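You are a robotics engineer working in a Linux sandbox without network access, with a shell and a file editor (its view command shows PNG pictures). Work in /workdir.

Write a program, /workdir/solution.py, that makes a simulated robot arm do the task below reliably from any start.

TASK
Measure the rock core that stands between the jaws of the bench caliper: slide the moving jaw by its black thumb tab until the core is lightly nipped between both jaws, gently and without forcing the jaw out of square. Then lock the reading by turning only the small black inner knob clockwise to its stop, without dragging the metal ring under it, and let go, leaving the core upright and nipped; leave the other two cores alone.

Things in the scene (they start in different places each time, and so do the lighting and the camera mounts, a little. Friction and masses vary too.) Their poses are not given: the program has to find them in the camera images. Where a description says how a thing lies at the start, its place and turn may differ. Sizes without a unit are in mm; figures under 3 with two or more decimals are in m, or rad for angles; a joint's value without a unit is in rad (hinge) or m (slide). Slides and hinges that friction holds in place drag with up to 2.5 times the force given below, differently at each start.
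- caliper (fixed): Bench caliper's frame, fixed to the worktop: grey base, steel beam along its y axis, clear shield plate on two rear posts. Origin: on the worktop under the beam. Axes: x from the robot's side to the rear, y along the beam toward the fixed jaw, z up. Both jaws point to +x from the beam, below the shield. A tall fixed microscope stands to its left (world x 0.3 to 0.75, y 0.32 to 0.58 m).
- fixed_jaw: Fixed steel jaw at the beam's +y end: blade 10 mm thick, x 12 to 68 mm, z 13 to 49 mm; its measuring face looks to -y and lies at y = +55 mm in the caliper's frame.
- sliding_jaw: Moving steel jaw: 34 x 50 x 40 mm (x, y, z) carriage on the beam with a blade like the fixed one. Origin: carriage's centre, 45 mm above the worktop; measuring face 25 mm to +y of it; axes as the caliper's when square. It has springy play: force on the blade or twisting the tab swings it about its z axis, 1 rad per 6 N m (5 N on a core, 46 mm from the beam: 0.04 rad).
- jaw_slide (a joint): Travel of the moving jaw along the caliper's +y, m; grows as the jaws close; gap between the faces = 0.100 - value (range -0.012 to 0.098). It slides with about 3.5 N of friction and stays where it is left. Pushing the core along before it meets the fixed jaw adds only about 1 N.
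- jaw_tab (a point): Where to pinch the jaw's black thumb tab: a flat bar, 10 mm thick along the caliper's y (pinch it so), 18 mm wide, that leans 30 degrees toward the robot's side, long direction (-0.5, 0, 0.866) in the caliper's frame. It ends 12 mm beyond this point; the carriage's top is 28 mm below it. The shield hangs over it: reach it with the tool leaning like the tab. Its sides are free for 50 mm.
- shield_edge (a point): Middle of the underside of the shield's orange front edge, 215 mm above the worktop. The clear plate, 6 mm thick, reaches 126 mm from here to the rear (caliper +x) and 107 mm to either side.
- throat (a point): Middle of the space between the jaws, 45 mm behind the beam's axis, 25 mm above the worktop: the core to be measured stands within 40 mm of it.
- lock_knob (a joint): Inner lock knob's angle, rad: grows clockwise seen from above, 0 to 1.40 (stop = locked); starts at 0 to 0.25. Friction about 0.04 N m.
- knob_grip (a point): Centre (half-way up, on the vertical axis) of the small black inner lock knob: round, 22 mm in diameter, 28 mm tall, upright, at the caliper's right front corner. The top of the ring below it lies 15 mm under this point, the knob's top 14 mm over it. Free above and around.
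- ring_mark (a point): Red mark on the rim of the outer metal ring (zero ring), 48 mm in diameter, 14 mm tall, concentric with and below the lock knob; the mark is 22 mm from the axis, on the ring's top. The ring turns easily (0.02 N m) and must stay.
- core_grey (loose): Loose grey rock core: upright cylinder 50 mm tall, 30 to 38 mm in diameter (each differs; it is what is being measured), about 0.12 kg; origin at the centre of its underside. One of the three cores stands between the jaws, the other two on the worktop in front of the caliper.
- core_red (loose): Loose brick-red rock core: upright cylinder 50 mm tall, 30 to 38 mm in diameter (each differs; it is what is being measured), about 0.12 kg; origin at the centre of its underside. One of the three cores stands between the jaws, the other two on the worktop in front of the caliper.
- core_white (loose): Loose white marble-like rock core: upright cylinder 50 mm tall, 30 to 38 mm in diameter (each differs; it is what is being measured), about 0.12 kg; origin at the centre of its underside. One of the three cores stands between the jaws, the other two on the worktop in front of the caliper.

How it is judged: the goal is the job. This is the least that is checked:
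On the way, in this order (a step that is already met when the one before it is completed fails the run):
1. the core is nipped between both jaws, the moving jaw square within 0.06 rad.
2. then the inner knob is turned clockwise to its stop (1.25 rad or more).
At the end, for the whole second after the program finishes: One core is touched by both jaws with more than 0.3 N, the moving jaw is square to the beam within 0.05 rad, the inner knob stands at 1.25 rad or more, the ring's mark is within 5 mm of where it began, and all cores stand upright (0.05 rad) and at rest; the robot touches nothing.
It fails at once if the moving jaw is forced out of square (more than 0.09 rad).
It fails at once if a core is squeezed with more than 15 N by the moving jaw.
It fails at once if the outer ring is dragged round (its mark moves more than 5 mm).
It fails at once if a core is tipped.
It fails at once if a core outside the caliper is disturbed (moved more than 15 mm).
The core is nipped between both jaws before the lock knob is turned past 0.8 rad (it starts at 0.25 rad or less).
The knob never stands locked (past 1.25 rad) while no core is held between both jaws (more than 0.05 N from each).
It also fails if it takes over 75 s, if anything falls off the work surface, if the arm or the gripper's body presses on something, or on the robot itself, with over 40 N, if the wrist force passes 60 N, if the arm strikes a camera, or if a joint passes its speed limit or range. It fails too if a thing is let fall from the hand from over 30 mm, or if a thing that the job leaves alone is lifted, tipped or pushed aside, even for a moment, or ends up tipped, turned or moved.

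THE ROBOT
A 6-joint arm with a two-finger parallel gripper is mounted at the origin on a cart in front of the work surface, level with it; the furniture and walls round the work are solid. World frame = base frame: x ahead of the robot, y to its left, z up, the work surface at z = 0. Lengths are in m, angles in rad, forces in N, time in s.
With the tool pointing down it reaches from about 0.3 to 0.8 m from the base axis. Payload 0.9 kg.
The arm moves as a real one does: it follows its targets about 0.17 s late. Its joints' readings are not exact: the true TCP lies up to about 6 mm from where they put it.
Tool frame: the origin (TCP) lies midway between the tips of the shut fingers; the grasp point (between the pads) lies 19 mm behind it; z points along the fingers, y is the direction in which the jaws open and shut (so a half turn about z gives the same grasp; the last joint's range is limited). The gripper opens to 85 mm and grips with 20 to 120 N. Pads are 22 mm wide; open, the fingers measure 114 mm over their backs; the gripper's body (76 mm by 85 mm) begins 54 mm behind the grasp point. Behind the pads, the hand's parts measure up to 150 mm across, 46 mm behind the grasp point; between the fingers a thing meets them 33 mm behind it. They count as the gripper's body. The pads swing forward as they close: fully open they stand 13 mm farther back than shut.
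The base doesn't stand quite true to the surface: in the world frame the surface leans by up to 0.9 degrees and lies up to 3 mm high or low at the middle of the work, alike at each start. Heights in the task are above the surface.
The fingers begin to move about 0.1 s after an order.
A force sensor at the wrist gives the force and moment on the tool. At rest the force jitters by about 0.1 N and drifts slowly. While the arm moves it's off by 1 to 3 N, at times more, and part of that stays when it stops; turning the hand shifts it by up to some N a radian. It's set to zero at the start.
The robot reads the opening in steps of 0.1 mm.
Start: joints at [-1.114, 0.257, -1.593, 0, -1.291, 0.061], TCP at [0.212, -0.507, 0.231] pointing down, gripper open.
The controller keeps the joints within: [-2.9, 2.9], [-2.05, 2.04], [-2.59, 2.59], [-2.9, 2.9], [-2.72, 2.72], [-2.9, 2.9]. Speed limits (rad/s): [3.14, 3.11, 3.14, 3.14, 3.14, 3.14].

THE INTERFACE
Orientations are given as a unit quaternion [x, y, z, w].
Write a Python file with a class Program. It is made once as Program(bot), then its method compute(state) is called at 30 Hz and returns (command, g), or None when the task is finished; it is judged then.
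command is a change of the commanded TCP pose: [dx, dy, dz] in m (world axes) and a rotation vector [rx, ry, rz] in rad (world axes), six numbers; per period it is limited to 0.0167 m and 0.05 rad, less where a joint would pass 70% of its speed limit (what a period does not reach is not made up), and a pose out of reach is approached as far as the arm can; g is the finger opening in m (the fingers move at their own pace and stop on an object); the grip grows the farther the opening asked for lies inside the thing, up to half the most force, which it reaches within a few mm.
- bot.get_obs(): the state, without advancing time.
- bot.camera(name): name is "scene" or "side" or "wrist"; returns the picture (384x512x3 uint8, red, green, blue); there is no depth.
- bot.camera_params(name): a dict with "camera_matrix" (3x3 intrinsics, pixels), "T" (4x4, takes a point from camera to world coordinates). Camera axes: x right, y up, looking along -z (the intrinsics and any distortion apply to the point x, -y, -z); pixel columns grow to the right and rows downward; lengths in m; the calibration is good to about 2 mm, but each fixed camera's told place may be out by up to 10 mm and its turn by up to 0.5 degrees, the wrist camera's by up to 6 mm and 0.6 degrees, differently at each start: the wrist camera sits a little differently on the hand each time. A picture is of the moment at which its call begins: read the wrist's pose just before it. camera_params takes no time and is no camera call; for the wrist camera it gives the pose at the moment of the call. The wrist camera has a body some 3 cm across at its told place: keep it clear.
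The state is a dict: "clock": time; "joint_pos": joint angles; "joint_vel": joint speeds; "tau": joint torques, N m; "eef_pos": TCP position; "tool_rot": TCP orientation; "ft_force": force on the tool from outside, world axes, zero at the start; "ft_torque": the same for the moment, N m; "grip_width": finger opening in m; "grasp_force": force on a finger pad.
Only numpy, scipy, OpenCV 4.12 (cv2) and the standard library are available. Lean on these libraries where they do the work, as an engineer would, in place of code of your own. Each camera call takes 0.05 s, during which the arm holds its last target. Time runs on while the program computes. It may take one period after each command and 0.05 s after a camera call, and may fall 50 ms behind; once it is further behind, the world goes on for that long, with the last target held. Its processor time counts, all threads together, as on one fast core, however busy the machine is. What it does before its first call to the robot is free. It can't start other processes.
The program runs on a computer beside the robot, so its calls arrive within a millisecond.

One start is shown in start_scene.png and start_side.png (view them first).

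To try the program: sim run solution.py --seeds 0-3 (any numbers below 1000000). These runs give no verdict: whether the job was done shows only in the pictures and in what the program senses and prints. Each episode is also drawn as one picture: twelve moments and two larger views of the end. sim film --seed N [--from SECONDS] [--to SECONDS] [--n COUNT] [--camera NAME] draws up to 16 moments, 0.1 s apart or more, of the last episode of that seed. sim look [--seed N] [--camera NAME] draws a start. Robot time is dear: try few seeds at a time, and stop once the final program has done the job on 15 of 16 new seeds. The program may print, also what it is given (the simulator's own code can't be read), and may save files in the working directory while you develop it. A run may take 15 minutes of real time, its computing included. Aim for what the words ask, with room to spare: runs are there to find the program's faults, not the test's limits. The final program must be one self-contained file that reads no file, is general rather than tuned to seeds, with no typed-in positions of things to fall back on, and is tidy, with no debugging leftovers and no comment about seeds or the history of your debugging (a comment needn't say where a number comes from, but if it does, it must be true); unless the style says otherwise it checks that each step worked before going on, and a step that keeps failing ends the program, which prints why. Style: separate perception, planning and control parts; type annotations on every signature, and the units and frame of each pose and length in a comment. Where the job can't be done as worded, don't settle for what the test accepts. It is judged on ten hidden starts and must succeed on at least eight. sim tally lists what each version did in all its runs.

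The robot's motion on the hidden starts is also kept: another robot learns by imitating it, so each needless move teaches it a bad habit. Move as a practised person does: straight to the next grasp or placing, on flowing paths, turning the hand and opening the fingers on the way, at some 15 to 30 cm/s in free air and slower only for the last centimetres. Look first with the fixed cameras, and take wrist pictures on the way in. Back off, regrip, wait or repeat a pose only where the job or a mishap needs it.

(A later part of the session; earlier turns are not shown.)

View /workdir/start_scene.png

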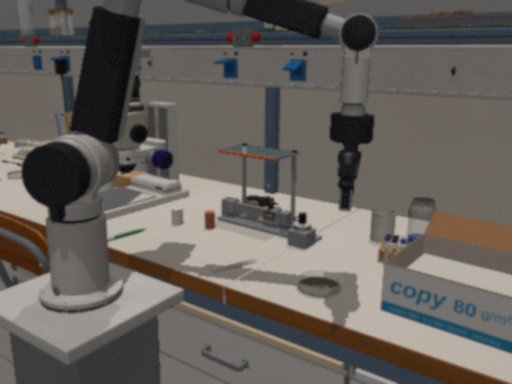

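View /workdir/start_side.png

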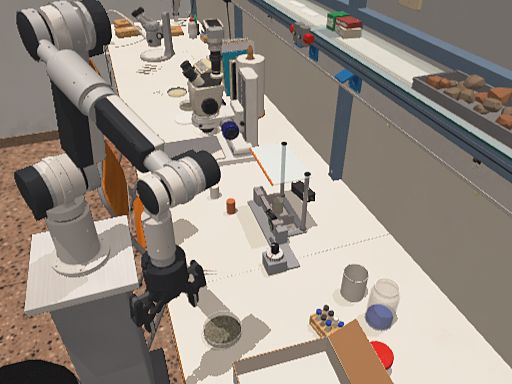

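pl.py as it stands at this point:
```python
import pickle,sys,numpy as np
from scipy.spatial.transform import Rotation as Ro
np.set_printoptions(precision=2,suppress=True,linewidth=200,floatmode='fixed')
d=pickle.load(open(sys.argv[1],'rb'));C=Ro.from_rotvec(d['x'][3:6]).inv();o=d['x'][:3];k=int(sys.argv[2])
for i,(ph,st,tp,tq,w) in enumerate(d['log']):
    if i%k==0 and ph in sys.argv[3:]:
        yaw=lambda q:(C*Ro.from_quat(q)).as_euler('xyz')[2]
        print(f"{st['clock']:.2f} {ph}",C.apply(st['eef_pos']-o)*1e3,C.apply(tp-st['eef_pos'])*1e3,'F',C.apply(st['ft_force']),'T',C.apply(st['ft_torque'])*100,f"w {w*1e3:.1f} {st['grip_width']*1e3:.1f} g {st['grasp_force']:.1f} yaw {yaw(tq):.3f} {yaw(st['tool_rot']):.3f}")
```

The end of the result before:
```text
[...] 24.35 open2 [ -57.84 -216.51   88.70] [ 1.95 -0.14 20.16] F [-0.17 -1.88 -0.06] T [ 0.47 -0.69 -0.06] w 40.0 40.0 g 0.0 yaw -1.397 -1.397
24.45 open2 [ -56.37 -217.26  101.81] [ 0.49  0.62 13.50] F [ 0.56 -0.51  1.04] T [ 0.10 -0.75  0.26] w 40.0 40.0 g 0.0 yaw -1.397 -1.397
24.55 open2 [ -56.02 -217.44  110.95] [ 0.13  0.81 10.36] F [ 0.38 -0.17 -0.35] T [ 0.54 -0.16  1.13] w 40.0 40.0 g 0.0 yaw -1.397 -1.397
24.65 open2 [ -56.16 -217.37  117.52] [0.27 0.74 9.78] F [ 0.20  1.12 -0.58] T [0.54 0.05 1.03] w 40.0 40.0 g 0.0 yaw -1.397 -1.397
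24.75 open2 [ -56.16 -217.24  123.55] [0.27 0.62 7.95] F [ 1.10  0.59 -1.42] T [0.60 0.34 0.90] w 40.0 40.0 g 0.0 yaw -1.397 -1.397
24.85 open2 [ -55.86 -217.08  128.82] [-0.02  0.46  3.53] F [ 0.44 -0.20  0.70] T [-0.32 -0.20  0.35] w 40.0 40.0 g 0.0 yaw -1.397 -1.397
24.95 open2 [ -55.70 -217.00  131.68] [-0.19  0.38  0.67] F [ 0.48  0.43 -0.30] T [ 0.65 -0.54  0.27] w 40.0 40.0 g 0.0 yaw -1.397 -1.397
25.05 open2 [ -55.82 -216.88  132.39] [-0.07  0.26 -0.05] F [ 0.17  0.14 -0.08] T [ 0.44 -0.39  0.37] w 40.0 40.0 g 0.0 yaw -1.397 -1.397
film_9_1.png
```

```bash
cd /workdir; cat > v3.py <<'E'
import pickle,cv2,numpy as np,sys
d=pickle.load(open(sys.argv[1],'rb'));I=[int(a) for a in sys.argv[2:]]
ims=[cv2.resize((255*(d['pics'][i][1][...,::-1]/255)**.65).astype(np.uint8),None,fx=1.3,fy=1.3) for i in I]
cv2.imwrite('a.png',np.vstack([np.hstack(ims[i:i+3]) for i in range(0,len(ims),3)]))
E
python3 v3.py d3/s0.pkl 3 5 6 7 8 11 13 14 15
```

View /workdir/a.png

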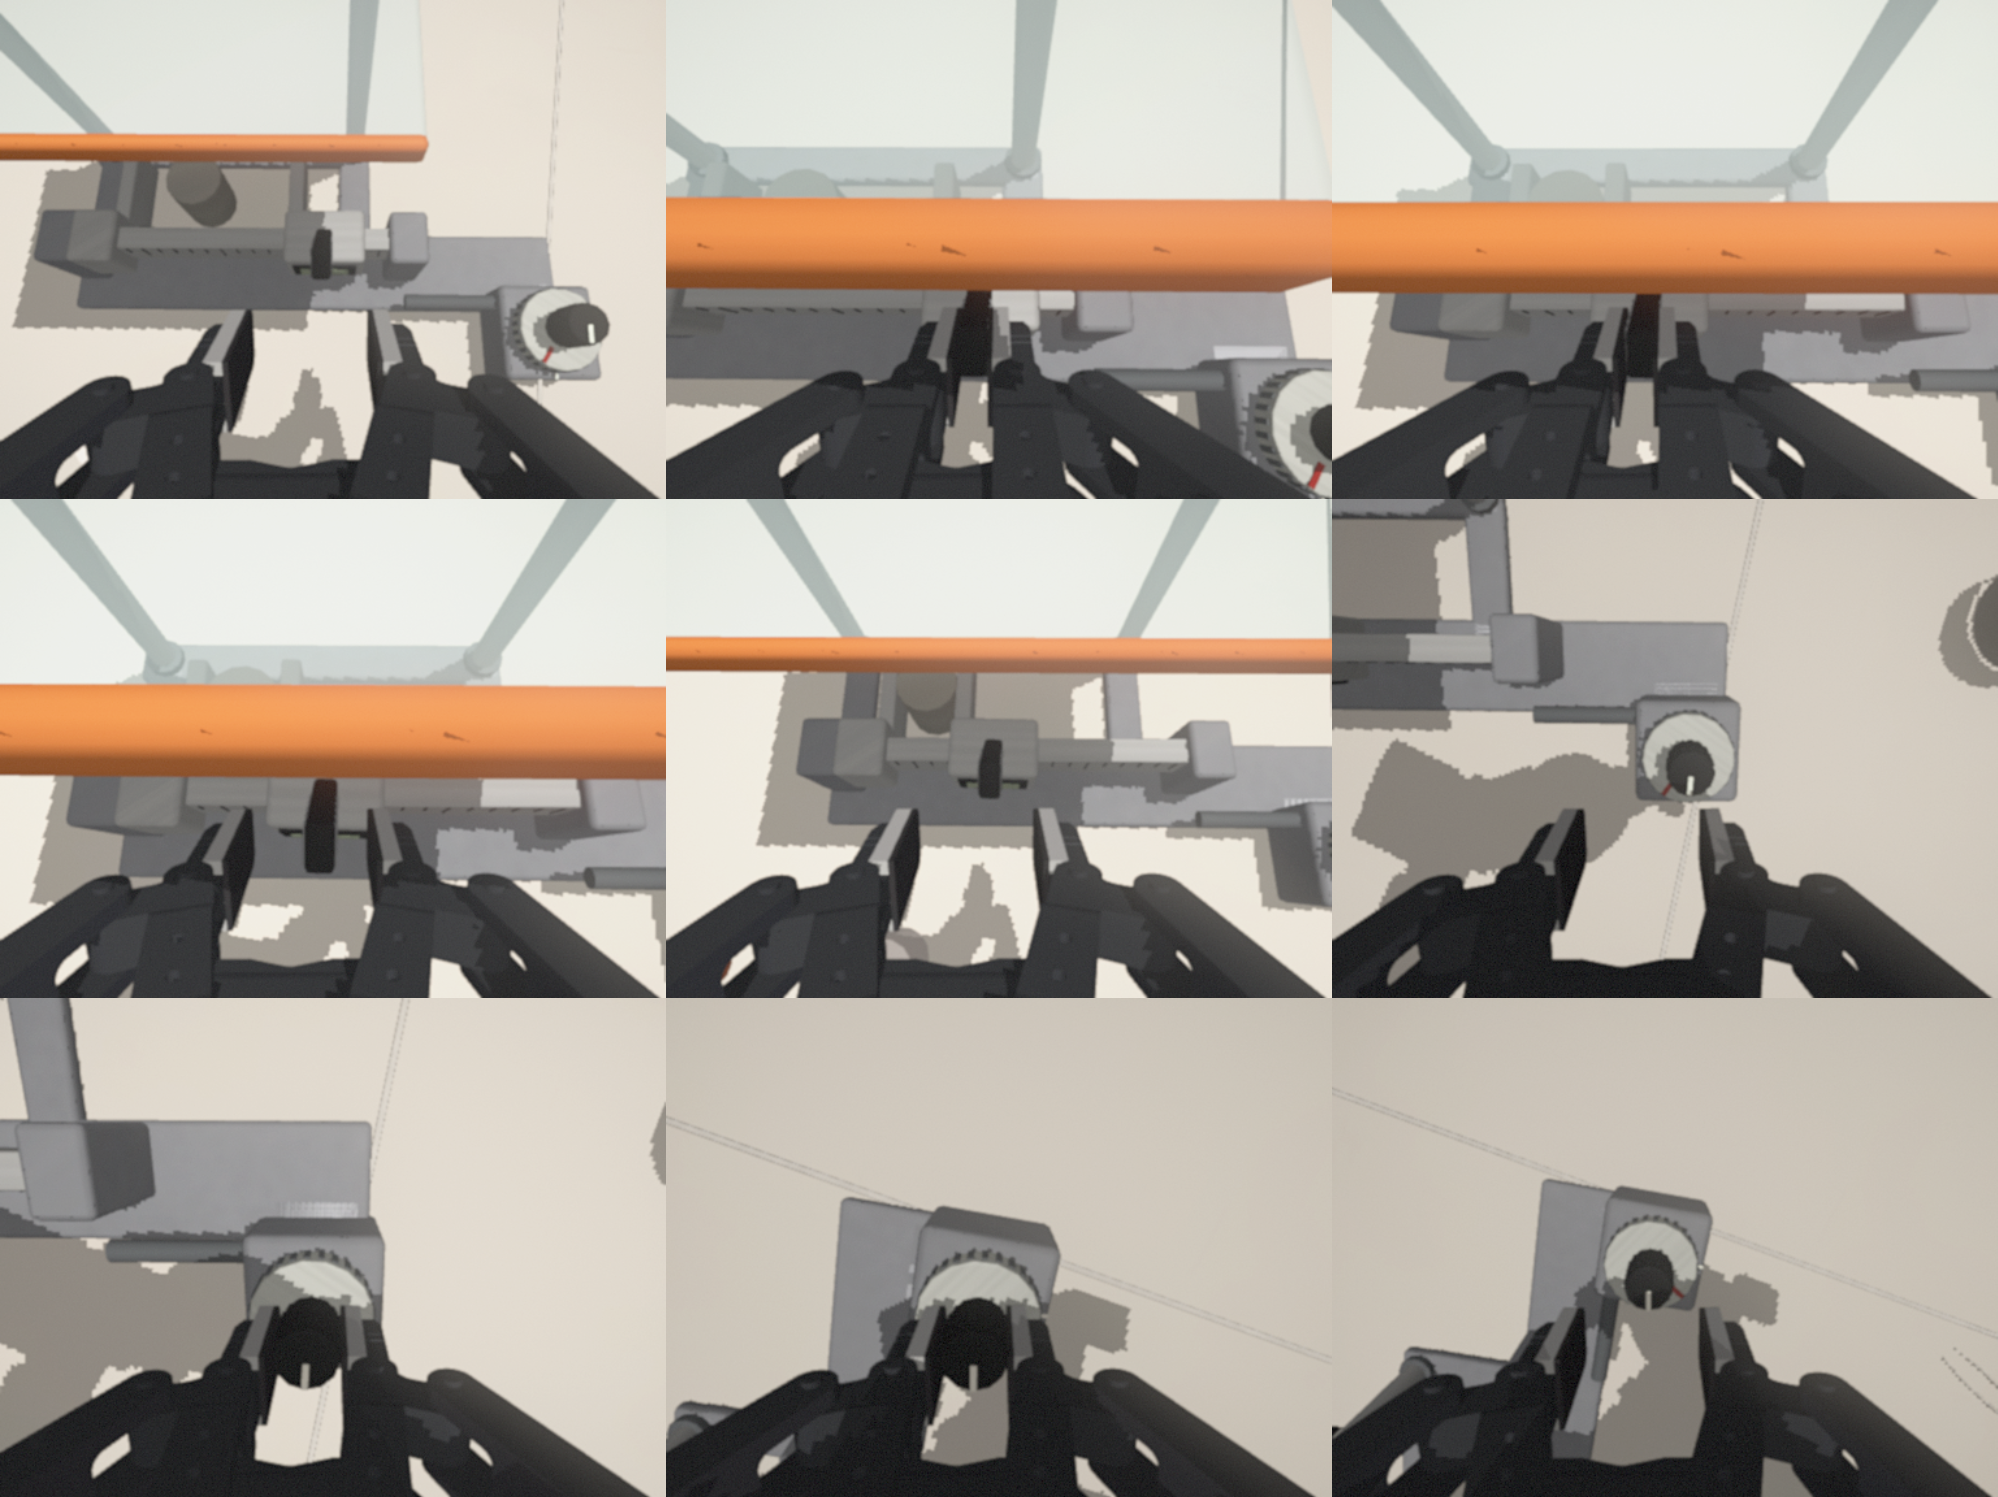

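```bash
cd /workdir; cat > p3.py <<'E'


Steps = Generator[Command, None, Any]


class Program:
    """Runs the job as a sequence of checked steps, one command per control period."""

    TRIES = 3
    BUMP_FORCE = 15.0  # N, in free air
    YIELD = 0.00005  # m/s per N of side load on the thing held
    TAB_THICKNESS, TAB_SQUEEZE = 0.010, 0.0005  # m; the squeeze gives a light pinch of about 10 N
    KNOB_SQUEEZE = 0.0009  # m; about 15 N, so the pads slip before the stop is strained
    SENSOR_HEIGHT = 0.163  # m, of the wrist sensor over the pinch on the tab
    NIP_FORCE = 3.2  # N over the sliding drag at which to stop; the arm's lag adds about 1.5 N
    STOP_MOMENT = 0.07  # N m over the knob's drag

    def __init__(self, bot: Any) -> None:
        self.arm = Arm(bot)
        self.tracker: CaliperTracker
        self.steps = self._job()

    def compute(self, state: dict[str, Any]) -> Optional[Command]:
        """The next command, or None when the job has ended."""
        self.arm.state = state
        return next(self.steps, None)

    def _job(self) -> Steps:
        """The whole job; a step that keeps failing ends it."""
        try:
            self.tracker = CaliperTracker(self._find_caliper())
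            yield from self._nip_core()
            yield from self._lock_knob()
        except StepFailed as failure:
            print(f"Stopped: {failure}.")
            yield from self._let_go()

    def _find_caliper(self) -> Pose:
        """The caliper's rough pose (world)."""
        for _ in range(self.TRIES):
            pose = locate_caliper(self.arm.view("side"), self.arm.view("scene"))
            if pose is not None:
                return pose
        raise StepFailed("the fixed cameras don't show the caliper's shield")

    def _tab_grasp(self) -> Pose:
        """TCP pose (world) on the tab, by the latest estimate."""
        return tab_grasp(self.tracker.caliper, self.tracker.travel)

    def _knob_grasp(self) -> Pose:
        """TCP pose (world) on the knob, by the latest estimate."""
        return knob_grasp(self.tracker.caliper)

    def _nip_core(self) -> Steps:
        """Pinch the tab, slide the jaw onto the core and let go."""
        self.arm.opening = TRAVEL_OPENING
        path, looks = path_to_tab(self.arm.target, self._tab_grasp()), (0.20, 0.14, 0.09, 0.055)
        for _ in range(self.TRIES):
            yield from self._approach(path, self._tab_grasp, self.TAB_THICKNESS, looks,
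                                      ("pads", "knob", "edge", "jaw"), {"pads", "edge", "jaw"})
            unloaded = self.arm.wrench
            pinched = yield from self._pinch(self.TAB_THICKNESS, self.TAB_SQUEEZE)
            nipped = pinched and (yield from self._slide_jaw(unloaded))
            yield from self._let_go()
            if nipped:
                return
            yield from self._back_off()
            path, looks = Path.through(self.arm.target, [], self._tab_grasp()), (1.0,)
        raise StepFailed("the jaw did not come to rest on a core" if pinched else "the fingers missed the tab")

    def _slide_jaw(self, unloaded: Array) -> Steps:
        """Slide the jaw until the core pushes back; returns whether it did so at a core's width.

        The push is read from the wrist moment, which is far steadier than the force while moving.
        `unloaded` is the wrench (N, N m; world axes) before the pinch.
        """
        rear, along, _ = self.tracker.caliper.rot.as_matrix().T
        start, first_gap = self.arm.pose.pos, FULL_GAP - self.tracker.travel
        drags: deque[float] = deque(maxlen=15)
        speed, gap, nipped = 0.0, first_gap, False
        while gap > CORE_DIAMETERS[0] - 0.006:
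            load = self.arm.wrench - unloaded
            push = -load[3:] @ rear / self.SENSOR_HEIGHT
            gap = first_gap - (self.arm.pose.pos - start) @ along
            clear = gap - CORE_DIAMETERS[1] - 0.003  # m before the widest core could be nipped
            if clear > 0.0 or len(drags) < 5:
                drags.append(push)
            elif push > np.median(drags) + self.NIP_FORCE:
                nipped = True
                break
            lead = (self.arm.target.pos - start) @ along - (first_gap - gap)
            if push > 16.0 or lead > 0.02:
                break
            speed = min(speed + 0.2 * PERIOD, np.clip(6.0 * (clear - lead + 0.002), 0.005, 0.05))
            side_load = load[:3] - (load[:3] @ along) * along
            yield self.arm.nudge((speed * along + self.YIELD * side_load) * PERIOD)
        yield from self._wait(0.2)
        self.tracker.jaw_moved((self.arm.pose.pos - start) @ along)
        return nipped

    def _lock_knob(self) -> Steps:
        """Go to the knob, turn it to its stop, let go and see that it stands there."""
        path = path_to_knob(self.arm.target, self._knob_grasp(), self.tracker.caliper)
        looks: Sequence[float] = (0.13, 0.075, 0.045)
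        for _ in range(self.TRIES):
            view = yield from self._approach(path, self._knob_grasp, 2 * KNOB_RADIUS, looks, ("knob",), {"knob"})
            unloaded = self.arm.wrench
            if (yield from self._pinch(2 * KNOB_RADIUS, self.KNOB_SQUEEZE)):
                yield from self._turn_knob(self.tracker.knob_angle(view), unloaded)
            yield from self._let_go()
            yield from self._back_off()
            view = self.arm.view("wrist")
            self.tracker.update(view, ("knob",))
            angle = self.tracker.knob_angle(view)
            if angle is not None and angle > KNOB_STOP - 0.1:
                print(f"Locked: knob at {angle:.2f} rad, jaws about {1000 * (FULL_GAP - self.tracker.travel):.0f} mm apart.")
                return
            grasp = self._knob_grasp()
            path, looks = Path.through(self.arm.target, [], grasp, turn=(0.0, 0.0), speed=0.04), (1.0,)
        raise StepFailed("the knob was not seen to stand at its stop")

    def _turn_knob(self, angle: Optional[float], unloaded: Array) -> Steps:
        """Turn the pinched knob clockwise from its angle (rad, if known) until the stop is felt.

        `unloaded` is the wrench (N, N m; world axes) before the pinch.
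        """
        up = self.tracker.caliper.rot.apply([0.0, 0.0, 1.0])
        to_stop = KNOB_STOP - (0.25 if angle is None else angle)
        moments: deque[float] = deque(maxlen=12)
        speed = turned = 0.0
        while turned < to_stop + 0.4:
            load = self.arm.wrench - unloaded
            moments.append(load[3:] @ up)
            if turned > max(to_stop - 0.1, 0.15) and moments[-1] > np.median(moments) + self.STOP_MOMENT:
                return
            speed = min(speed + 4.0 * PERIOD, np.clip(5.0 * (to_stop - turned), 0.25, 1.2))
            turned += speed * PERIOD
            yield self.arm.nudge(self.YIELD * load[:3] * PERIOD, -speed * PERIOD * up)

    def _approach(self, path: Path, grasp: Callable[[], Pose], width: float, looks: Sequence[float],
                  parts: Sequence[str], needed: set[str]) -> Steps:
        """Follow a path onto a thing of this width (m), steering to the grasp that the pictures give.

        A picture is taken at each distance (m) from the end in `looks`; by the last one the
        `needed` parts must have been found. Returns that last picture.
        """
        planned, correction = grasp(), np.zeros(6)
        due, missing, unloaded = deque(looks), set(needed), self.arm.wrench
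        for point, rot, left in zip(path.points, path.rots, path.left):
            if due and left < due[0]:
                due.popleft()
                for _ in range(1 if due else self.TRIES):
                    view = self.arm.view("wrist")
                    missing -= self.tracker.update(view, parts)
                    if not missing:
                        break
                if missing and not due:
                    raise StepFailed(f"the wrist camera doesn't find: {', '.join(sorted(missing))}")
            if np.linalg.norm((self.arm.wrench - unloaded)[:3]) > self.BUMP_FORCE:
                yield from self._back_off()
                raise StepFailed("the hand met something on its way")
            if left < 0.012:
                self.arm.opening = width + 0.008
            goal = grasp()
            wanted = np.r_[goal.pos - planned.pos, (goal.rot * planned.rot.inv()).as_rotvec()]
            correction += 0.2 * (wanted - correction)
            yield self.arm.command(Pose(point + correction[:3], Rotation.from_rotvec(correction[3:]) * rot))
        yield from self._wait(0.1)
        return view

    def _pinch(self, width: float, squeeze: float) -> Steps:
        """Close softly to a squeeze (m) inside a thing of this width (m); returns whether it is held."""
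        while self.arm.opening > width - squeeze:
            self.arm.opening = max(self.arm.opening - 0.001, width - squeeze)
            yield self.arm.nudge()
        for _ in range(round(0.5 / PERIOD)):
            yield self.arm.nudge()
            if self.arm.state["grasp_force"] > 5.0:
                return abs(self.arm.state["grip_width"] - width) < 0.002
        return False

    def _let_go(self) -> Steps:
        """Open the fingers and wait until they are clear of what they held."""
        clear = min(self.arm.state["grip_width"] + 0.008, TRAVEL_OPENING - 0.002)
        self.arm.opening = TRAVEL_OPENING
        for _ in range(round(0.6 / PERIOD)):
            yield self.arm.nudge()
            if self.arm.state["grip_width"] > clear:
                return

    def _back_off(self) -> Steps:
        """Withdraw along the fingers."""
        here = self.arm.target
        path = Path.through(here, [], Pose(behind(here, 0.06), here.rot), last_speed=0.2)
        for point in path.points:
            yield self.arm.command(Pose(point, here.rot))

    def _wait(self, duration: float) -> Steps:
        """Hold the target for a time (s) while the arm catches up with it."""
        for _ in range(round(duration / PERIOD)):
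            yield self.arm.nudge()
E
cat > dev.py <<'E'

import pickle,os,time
_P=Program
INSPECT=True
class Program(_P):
    def __init__(s,bot):
        s.log=[];s.pics=[];s.ph='';s.out=[];s.cpu=0
        super().__init__(bot)
        v0=s.arm.view
        def view(c):
            v=v0(c);s.pics.append([c+':'+s.ph,v.image,v.intrinsics,v.camera,v.tool.pos,v.tool.rot.as_quat(),v.opening,None]);return v
        s.arm.view=view
        for n in '_approach _pinch _slide_jaw _turn_knob _let_go _back_off'.split(): s.wrap(n)
    def wrap(s,n):
        f=getattr(s,n)
        def g(*a,**k):
            s.ph=n[1:];r=yield from f(*a,**k)
            if n in('_pinch','_slide_jaw') and not r: print('FAILED',n)
            return r
        setattr(s,n,g)
    def _job(s):
        u0=CaliperTracker.update
        def up(T,v,w):
            f=u0(T,v,w);s.pics[-1][-1]=T.state.copy();s.out.append(''.join(sorted(x[0] for x in f)) or '-');return f
        CaliperTracker.update=up
        yield from super()._job()
        CaliperTracker.update=u0
        T=s.tracker;print(f"t={s.arm.state['clock']:.1f}",' '.join(s.out),T.state.round(4).tolist())
        if INSPECT:
            s.ph='inspect';C=T.caliper;R=C.rot*Rotation.from_euler('y',-np.radians(30))*POINTING_DOWN
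            g=Pose(C.apply([-.088,-.07+T.travel+.012,.125]),R);p=Path.through(s.arm.target,[C.apply([-.11,-.2,.16])],g,speed=.12)
            for x,r in zip(p.points,p.rots): yield s.arm.command(Pose(x,r))
            yield from s._wait(.3)
            for i in range(3):
                T.update(s.arm.view('wrist'),('pads','edge','jaw'));s.pics[-1][-1]=T.state.copy();yield s.arm.nudge([0,.0004,0]);yield from s._wait(.2)
    def compute(s,st):
        s.log.append((s.ph,st,s.arm.target.pos,s.arm.target.rot.as_quat(),s.arm.opening));c=super().compute(st)
        if c is None:
            k=len(os.listdir("/workdir/d3"));print('log',k)
            pickle.dump(dict(log=s.log,pics=s.pics,x=s.tracker.state),open(f'/workdir/d3/s{k}.pkl','wb'))
        return c
E
cat p1.py p2.py p3.py > solution.py; cat solution.py dev.py > exp.py; sim run exp.py --seeds 2-2;  python3 pl.py d3/s1.pkl 3 pinch slide_jaw let_go turn_knob
```

```text
seed 2: ran (18.98 s)
  peaks (forces smoothed over 0.04 s; joint_speed as a share of its limit): {'wrist_N': 20.43, 'joint_speed': 0.59}
  printed:
    Locked: knob at 1.41 rad, jaws about 30 mm apart.
    t=14.1 jkp ejkp ejkp ejkp k k k k [0.5416, 0.0237, -0.0024, -0.0017, -0.0097, -0.1479, 0.0699, -0.0005, 0.0044, 0.0012, 0.0014, 0.0049, 0.0022]
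    log 1
seed 2 drawn, picture: /workdir/pics/film_10_2.png
1 run
3.60 pinch [-20.64 -65.22  89.49] [ 1.01 -0.09 -1.26] F [-0.20  0.39  0.78] T [-1.07 36.05 -1.09] w 16.0 18.0 g 0.0 yaw 0.003 0.004
3.70 pinch [-19.92 -65.33  89.24] [ 0.29  0.02 -1.01] F [-0.35  0.26  0.64] T [-0.50 35.48 -0.97] w 13.0 16.1 g 0.0 yaw 0.003 0.003
3.80 pinch [-19.59 -65.40  89.22] [-0.04  0.09 -0.99] F [-0.29  0.55  0.79] T [-0.59 35.04 -1.32] w 10.0 13.1 g 0.0 yaw 0.003 0.003
3.90 pinch [-19.32 -65.23  89.24] [-0.31 -0.08 -1.01] F [-2.14  3.40  1.84] T [42.70 51.45 29.07] w 9.5 10.1 g 1.4 yaw 0.003 0.003
4.00 slide_jaw [-19.29 -65.20  89.24] [-0.36  0.56 -1.00] F [-4.78  3.68  5.34] T [42.70 63.06 32.23] w 9.5 9.7 g 12.1 yaw 0.003 0.003
4.10 slide_jaw [-19.19 -65.25  89.30] [-0.50  3.27 -1.02] F [-5.69  4.08  3.88] T [56.25 98.22 42.68] w 9.5 9.7 g 12.1 yaw 0.003 0.002
4.20 slide_jaw [-18.94 -64.94  89.35] [-0.82  7.52 -1.03] F [-10.77  -0.18   6.53] T [-26.50 153.72  -9.39] w 9.5 9.7 g 13.1 yaw 0.003 -0.002
4.30 slide_jaw [-19.03 -63.53  89.36] [-0.81 11.10 -0.98] F [-7.34 -6.56  4.42] T [-134.16  122.29  -79.34] w 9.5 9.7 g 14.6 yaw 0.003 -0.004
4.40 slide_jaw [-18.88 -59.81  89.43] [-1.04 12.38 -1.02] F [-9.08 -6.29  2.45] T [-131.50  161.76  -77.66] w 9.5 9.7 g 14.4 yaw 0.003 -0.005
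4.50 slide_jaw [-18.86 -55.09  89.43] [-1.14 12.66 -0.98] F [-10.02  -5.44   3.04] T [-131.17  163.68  -80.02] w 9.5 9.7 g 14.3 yaw 0.003 -0.005
4.60 slide_jaw [-18.89 -50.09  89.43] [-1.18 12.67 -0.95] F [-7.41 -6.44  0.92] T [-130.57  157.69  -77.85] w 9.5 9.7 g 14.0 yaw 0.003 -0.005
4.70 slide_jaw [-18.93 -45.08  89.41] [-1.21 12.65 -0.90] F [-6.40 -6.96  0.69] T [-130.40  145.55  -77.77] w 9.5 9.7 g 13.8 yaw 0.003 -0.005
4.80 slide_jaw [-19.04 -39.99  89.36] [-1.16 12.57 -0.82] F [-4.47 -5.97 -0.35] T [-131.04  114.75  -78.52] w 9.5 9.7 g 13.8 yaw 0.003 -0.005
4.90 slide_jaw [-19.24 -34.86  89.26] [-1.01 12.43 -0.71] F [-2.23 -6.69  0.10] T [-131.89   64.62  -77.64] w 9.5 9.7 g 13.8 yaw 0.003 -0.004
5.00 slide_jaw [-19.51 -29.68  89.13] [-0.78 12.26 -0.55] F [ 0.71 -6.50 -0.66] T [-133.17   -3.40  -78.41] w 9.5 9.7 g 13.8 yaw 0.003 -0.004
5.10 slide_jaw [-19.53 -24.70  89.15] [-0.78 11.57 -0.56] F [ 3.42 -7.00 -2.01] T [-132.31   -6.75  -77.77] w 9.5 9.7 g 13.6 yaw 0.003 -0.004
5.20 slide_jaw [-19.52 -20.06  89.14] [-0.79  9.21 -0.55] F [ 2.81 -6.24 -1.81] T [-130.92   -9.02  -77.48] w 9.5 9.7 g 13.6 yaw 0.003 -0.003
5.30 slide_jaw [-19.53 -16.72  89.13] [-0.78  7.05 -0.54] F [ 2.82 -6.14 -1.70] T [-135.30  -12.62  -80.73] w 9.5 9.7 g 13.7 yaw 0.003 -0.003
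5.40 slide_jaw [-19.52 -14.71  89.13] [-0.78  5.64 -0.54] F [ 2.63 -6.17 -0.92] T [-135.64  -13.53  -81.59] w 9.5 9.7 g 13.8 yaw 0.003 -0.003
5.50 slide_jaw [-19.52 -13.62  89.12] [-0.77  5.05 -0.54] F [ 2.45 -6.78 -1.04] T [-136.03  -12.32  -81.48] w 9.5 9.7 g 13.8 yaw 0.003 -0.003
5.60 slide_jaw [-19.51 -12.97  89.12] [-0.77  4.90 -0.54] F [ 2.69 -6.33 -0.87] T [-135.83  -12.35  -81.50] w 9.5 9.7 g 13.8 yaw 0.003 -0.003
5.70 slide_jaw [-19.51 -12.44  89.12] [-0.77  4.88 -0.55] F [ 2.93 -6.71 -0.47] T [-136.11  -11.58  -81.29] w 9.5 9.7 g 13.8 yaw 0.003 -0.004
5.80 slide_jaw [-19.50 -11.94  89.12] [-0.77  4.87 -0.55] F [ 2.76 -6.81 -0.40] T [-135.95  -10.58  -81.48] w 9.5 9.7 g 13.8 yaw 0.003 -0.004
5.90 slide_jaw [-19.49 -11.44  89.12] [-0.77  4.88 -0.55] F [ 2.43 -6.73 -0.26] T [-136.15   -9.91  -81.47] w 9.5 9.7 g 13.9 yaw 0.003 -0.004
6.00 slide_jaw [-19.48 -10.95  89.12] [-0.77  4.88 -0.55] F [ 2.38 -6.63 -0.36] T [-135.76   -9.54  -81.83] w 9.5 9.7 g 13.9 yaw 0.003 -0.004
6.10 slide_jaw [-19.48 -10.46  89.12] [-0.77  4.89 -0.55] F [ 2.32 -6.35 -0.39] T [-135.46   -8.62  -81.24] w 9.5 9.7 g 13.9 yaw 0.003 -0.004
6.20 slide_jaw [-19.47  -9.96  89.12] [-0.77  4.89 -0.54] F [ 2.69 -6.34 -0.39] T [-135.95   -8.34  -81.06] w 9.5 9.7 g 13.9 yaw 0.003 -0.004
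6.30 slide_jaw [-19.47  -9.46  89.12] [-0.77  4.90 -0.55] F [ 2.94 -6.86 -0.47] T [-135.63   -7.72  -80.20] w 9.5 9.7 g 13.9 yaw 0.003 -0.004
6.40 slide_jaw [-19.47  -8.97  89.11] [-0.76  4.90 -0.54] F [ 2.16 -7.02 -0.29] T [-135.00   -7.63  -81.78] w 9.5 9.7 g 13.9 yaw 0.003 -0.004
6.50 slide_jaw [-19.46  -8.47  89.11] [-0.77  4.90 -0.54] F [ 1.96 -7.09 -0.43] T [-134.63   -7.62  -82.25] w 9.5 9.7 g 13.9 yaw 0.003 -0.004
6.60 slide_jaw [-19.45  -7.98  89.11] [-0.77  4.91 -0.54] F [ 1.67 -7.19 -0.27] T [-135.74   -6.73  -80.95] w 9.5 9.7 g 13.9 yaw 0.003 -0.004
6.70 slide_jaw [-19.45  -7.48  89.11] [-0.77  4.92 -0.54] F [ 2.15 -6.68 -0.19] T [-135.67   -6.48  -81.40] w 9.5 9.7 g 13.9 yaw 0.003 -0.004
6.80 slide_jaw [-19.45  -6.98  89.11] [-0.76  4.92 -0.54] F [ 2.48 -6.52 -0.19] T [-135.85   -6.42  -80.86] w 9.5 9.7 g 13.9 yaw 0.003 -0.004
6.90 slide_jaw [-19.44  -6.48  89.11] [-0.77  4.92 -0.54] F [ 1.95 -6.60  0.25] T [-135.63   -5.88  -80.96] w 9.5 9.7 g 13.9 yaw 0.003 -0.004
7.00 slide_jaw [-19.44  -5.99  89.11] [-0.76  4.93 -0.54] F [ 2.05 -6.56  0.27] T [-136.12   -5.69  -81.38] w 9.5 9.7 g 13.9 yaw 0.003 -0.004
7.10 slide_jaw [-19.43  -5.49  89.11] [-0.77  4.93 -0.53] F [ 1.56 -6.74  0.36] T [-135.27   -5.55  -81.25] w 9.5 9.7 g 13.9 yaw 0.003 -0.004
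7.20 slide_jaw [-19.43  -5.00  89.11] [-0.77  4.93 -0.53] F [ 1.59 -6.81  0.52] T [-136.39   -5.45  -82.39] w 9.5 9.7 g 13.9 yaw 0.003 -0.004
7.30 slide_jaw [-19.43  -4.50  89.11] [-0.77  4.94 -0.53] F [ 1.59 -6.67  0.51] T [-135.54   -5.54  -82.45] w 9.5 9.7 g 13.9 yaw 0.003 -0.004
7.40 slide_jaw [-19.43  -4.01  89.11] [-0.77  4.94 -0.52] F [ 1.38 -6.47  0.39] T [-136.30   -5.30  -81.79] w 9.5 9.7 g 13.9 yaw 0.003 -0.004
7.50 slide_jaw [-19.42  -3.51  89.11] [-0.77  4.95 -0.52] F [ 1.56 -6.54  0.22] T [-134.58   -5.42  -82.18] w 9.5 9.7 g 13.9 yaw 0.003 -0.004
7.60 slide_jaw [-19.42  -3.01  89.11] [-0.77  4.95 -0.52] F [ 1.60 -6.61  0.44] T [-135.76   -5.21  -81.29] w 9.5 9.7 g 13.9 yaw 0.003 -0.004
7.70 slide_jaw [-19.42  -2.52  89.11] [-0.76  4.96 -0.51] F [ 1.69 -6.46 -0.11] T [-135.14   -5.26  -81.58] w 9.5 9.7 g 13.9 yaw 0.003 -0.004
7.80 slide_jaw [-19.42  -2.02  89.11] [-0.77  4.96 -0.51] F [ 1.49 -6.65  0.11] T [-134.92   -5.85  -81.58] w 9.5 9.7 g 13.9 yaw 0.003 -0.004
7.90 slide_jaw [-19.41  -1.53  89.11] [-0.77  4.96 -0.51] F [ 1.23 -6.94 -0.08] T [-135.21   -4.99  -82.17] w 9.5 9.7 g 13.9 yaw 0.003 -0.004
8.00 slide_jaw [-19.43  -1.14  89.10] [-0.75  5.08 -0.50] F [ 1.96 -7.51  0.70] T [-146.43   -9.01  -90.69] w 9.5 9.7 g 14.4 yaw 0.003 -0.004
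8.10 slide_jaw [-19.45  -0.88  89.09] [-0.73  5.31 -0.49] F [ 1.96 -8.14  1.50] T [-159.08  -11.24 -100.46] w 9.5 9.7 g 15.1 yaw 0.003 -0.004
8.20 slide_jaw [-19.47  -0.62  89.08] [-0.70  5.55 -0.47] F [ 1.72 -8.65  1.59] T [-169.98  -13.59 -109.96] w 9.5 9.7 g 15.8 yaw 0.003 -0.005
8.30 slide_jaw [-19.49  -0.34  89.08] [-0.69  5.77 -0.46] F [ 1.33 -9.07  1.81] T [-178.77  -16.17 -119.23] w 9.5 9.7 g 16.7 yaw 0.003 -0.005
8.40 slide_jaw [-19.51  -0.07  89.07] [-0.66  6.01 -0.44] F [ 1.60 -9.86  2.00] T [-190.94  -18.41 -128.01] w 9.5 9.7 g 17.6 yaw 0.003 -0.005
8.50 slide_jaw [-19.53   0.17  89.06] [-0.64  5.76 -0.43] F [  1.88 -10.69   2.06] T [-201.20  -22.32 -136.12] w 9.5 9.7 g 18.4 yaw 0.003 -0.006
8.60 slide_jaw [-19.53   0.32  89.07] [-0.64  5.62 -0.44] F [  1.69 -10.98   2.22] T [-204.21  -23.31 -138.94] w 9.5 9.7 g 18.9 yaw 0.003 -0.006
8.70 let_go [-19.53   0.35  89.07] [-0.64  5.59 -0.43] F [  1.67 -11.08   2.34] T [-204.61  -22.36 -140.32] w 40.0 9.7 g 18.9 yaw 0.003 -0.006
11.05 pinch [ -56.65 -217.34   72.63] [-0.64  0.10 -2.16] F [-0.09  0.70  0.21] T [-0.42 -0.21 -0.53] w 29.0 30.0 g 0.0 yaw 0.004 0.004
11.15 pinch [ -56.72 -217.40   71.75] [-0.57  0.16 -1.27] F [-0.05  0.69 -0.15] T [-0.95  0.54 -0.46] w 26.0 29.1 g 0.0 yaw 0.004 0.004
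11.25 pinch [ -56.74 -217.42   71.53] [-0.55  0.19 -1.06] F [-0.29  0.73  0.04] T [-0.66  0.71 -0.57] w 23.0 26.1 g 0.0 yaw 0.004 0.004
11.35 pinch [ -56.78 -217.34   71.46] [-0.52  0.10 -0.98] F [-0.37  7.67  5.89] T [136.60   8.42  -1.11] w 21.1 23.2 g 3.7 yaw 0.004 0.004
11.45 turn_knob [ -56.71 -216.82   71.46] [-0.59 -0.37 -0.95] F [-2.74 13.04 16.23] T [242.53  48.37   1.71] w 21.1 21.4 g 16.1 yaw -0.009 0.003
11.55 turn_knob [ -56.72 -216.82   71.47] [-0.60 -0.31 -0.87] F [-2.67 13.06 16.35] T [238.31  49.38   3.86] w 21.1 21.4 g 16.0 yaw -0.063 -0.005
11.65 turn_knob [ -56.71 -216.84   71.47] [-0.61 -0.23 -0.79] F [-2.45 11.77 15.63] T [221.90  48.96   5.14] w 21.1 21.4 g 16.0 yaw -0.156 -0.041
11.75 turn_knob [ -56.71 -216.86   71.47] [-0.62 -0.15 -0.71] F [-2.00 11.21 16.03] T [190.26  49.93   5.28] w 21.1 21.4 g 16.0 yaw -0.276 -0.111
11.85 turn_knob [ -56.72 -216.88   71.47] [-0.63 -0.08 -0.63] F [-2.05  7.62 15.90] T [148.19  54.57   4.91] w 21.1 21.4 g 16.0 yaw -0.396 -0.210
11.95 turn_knob [ -56.73 -216.94   71.47] [-0.62  0.01 -0.56] F [-2.75  6.99 16.70] T [115.23  63.61   6.34] w 21.1 21.4 g 16.1 yaw -0.516 -0.322
12.05 turn_knob [ -56.75 -217.03   71.47] [-0.62  0.13 -0.48] F [-3.57  6.54 14.75] T [109.96  73.34   5.49] w 21.1 21.4 g 16.1 yaw -0.636 -0.439
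12.15 turn_knob [ -56.78 -217.11   71.48] [-0.60  0.25 -0.42] F [-3.69  7.24 14.08] T [104.70  85.28   5.77] w 21.1 21.4 g 16.1 yaw -0.756 -0.559
12.25 turn_knob [ -56.86 -217.18   71.48] [-0.54  0.35 -0.35] F [-2.86  5.65 13.32] T [99.00 81.04  5.16] w 21.1 21.4 g 16.0 yaw -0.876 -0.678
12.35 turn_knob [ -56.93 -217.25   71.49] [-0.49  0.44 -0.29] F [-3.87  5.87 13.75] T [94.14 81.12  6.07] w 21.1 21.4 g 16.0 yaw -0.996 -0.798
12.45 turn_knob [ -57.00 -217.30   71.49] [-0.43  0.52 -0.23] F [-3.67  5.40 13.28] T [89.73 82.16  5.93] w 21.1 21.4 g 16.0 yaw -1.111 -0.918
12.55 turn_knob [ -57.08 -217.34   71.50] [-0.37  0.59 -0.17] F [-3.49  4.24 12.11] T [86.64 81.81  6.11] w 21.1 21.4 g 16.0 yaw -1.183 -1.033
12.65 turn_knob [ -57.15 -217.37   71.50] [-0.32  0.63 -0.11] F [-3.78  4.57 12.94] T [84.80 81.18  6.29] w 21.1 21.4 g 15.9 yaw -1.225 -1.123
12.75 turn_knob [ -57.19 -217.38   71.50] [-0.29  0.67 -0.05] F [-3.26  5.21 12.37] T [83.78 79.58  6.04] w 21.1 21.4 g 15.9 yaw -1.251 -1.186
12.85 turn_knob [ -57.23 -217.40   71.50] [-0.27  0.71  0.01] F [-4.06  5.39 12.72] T [83.13 78.62  7.20] w 21.1 21.4 g 15.9 yaw -1.276 -1.227
12.95 turn_knob [ -57.25 -217.40   71.50] [-0.27  0.74  0.07] F [-3.25  4.23 11.96] T [81.82 76.26  6.38] w 21.1 21.4 g 15.9 yaw -1.301 -1.258
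13.05 turn_knob [ -57.27 -217.40   71.50] [-0.26  0.76  0.13] F [-3.32  5.08 11.74] T [81.15 74.26  6.48] w 21.1 21.4 g 15.9 yaw -1.326 -1.285
13.15 turn_knob [ -57.29 -217.43   71.51] [-0.26  0.81  0.18] F [-3.17  4.60 11.80] T [83.66 71.91 20.15] w 21.1 21.4 g 15.8 yaw -1.351 -1.310
13.25 let_go [ -57.31 -217.55   71.51] [-0.24  0.93  0.18] F [-3.31  4.42  9.78] T [67.76 65.12 31.74] w 40.0 21.4 g 15.7 yaw -1.351 -1.332
```

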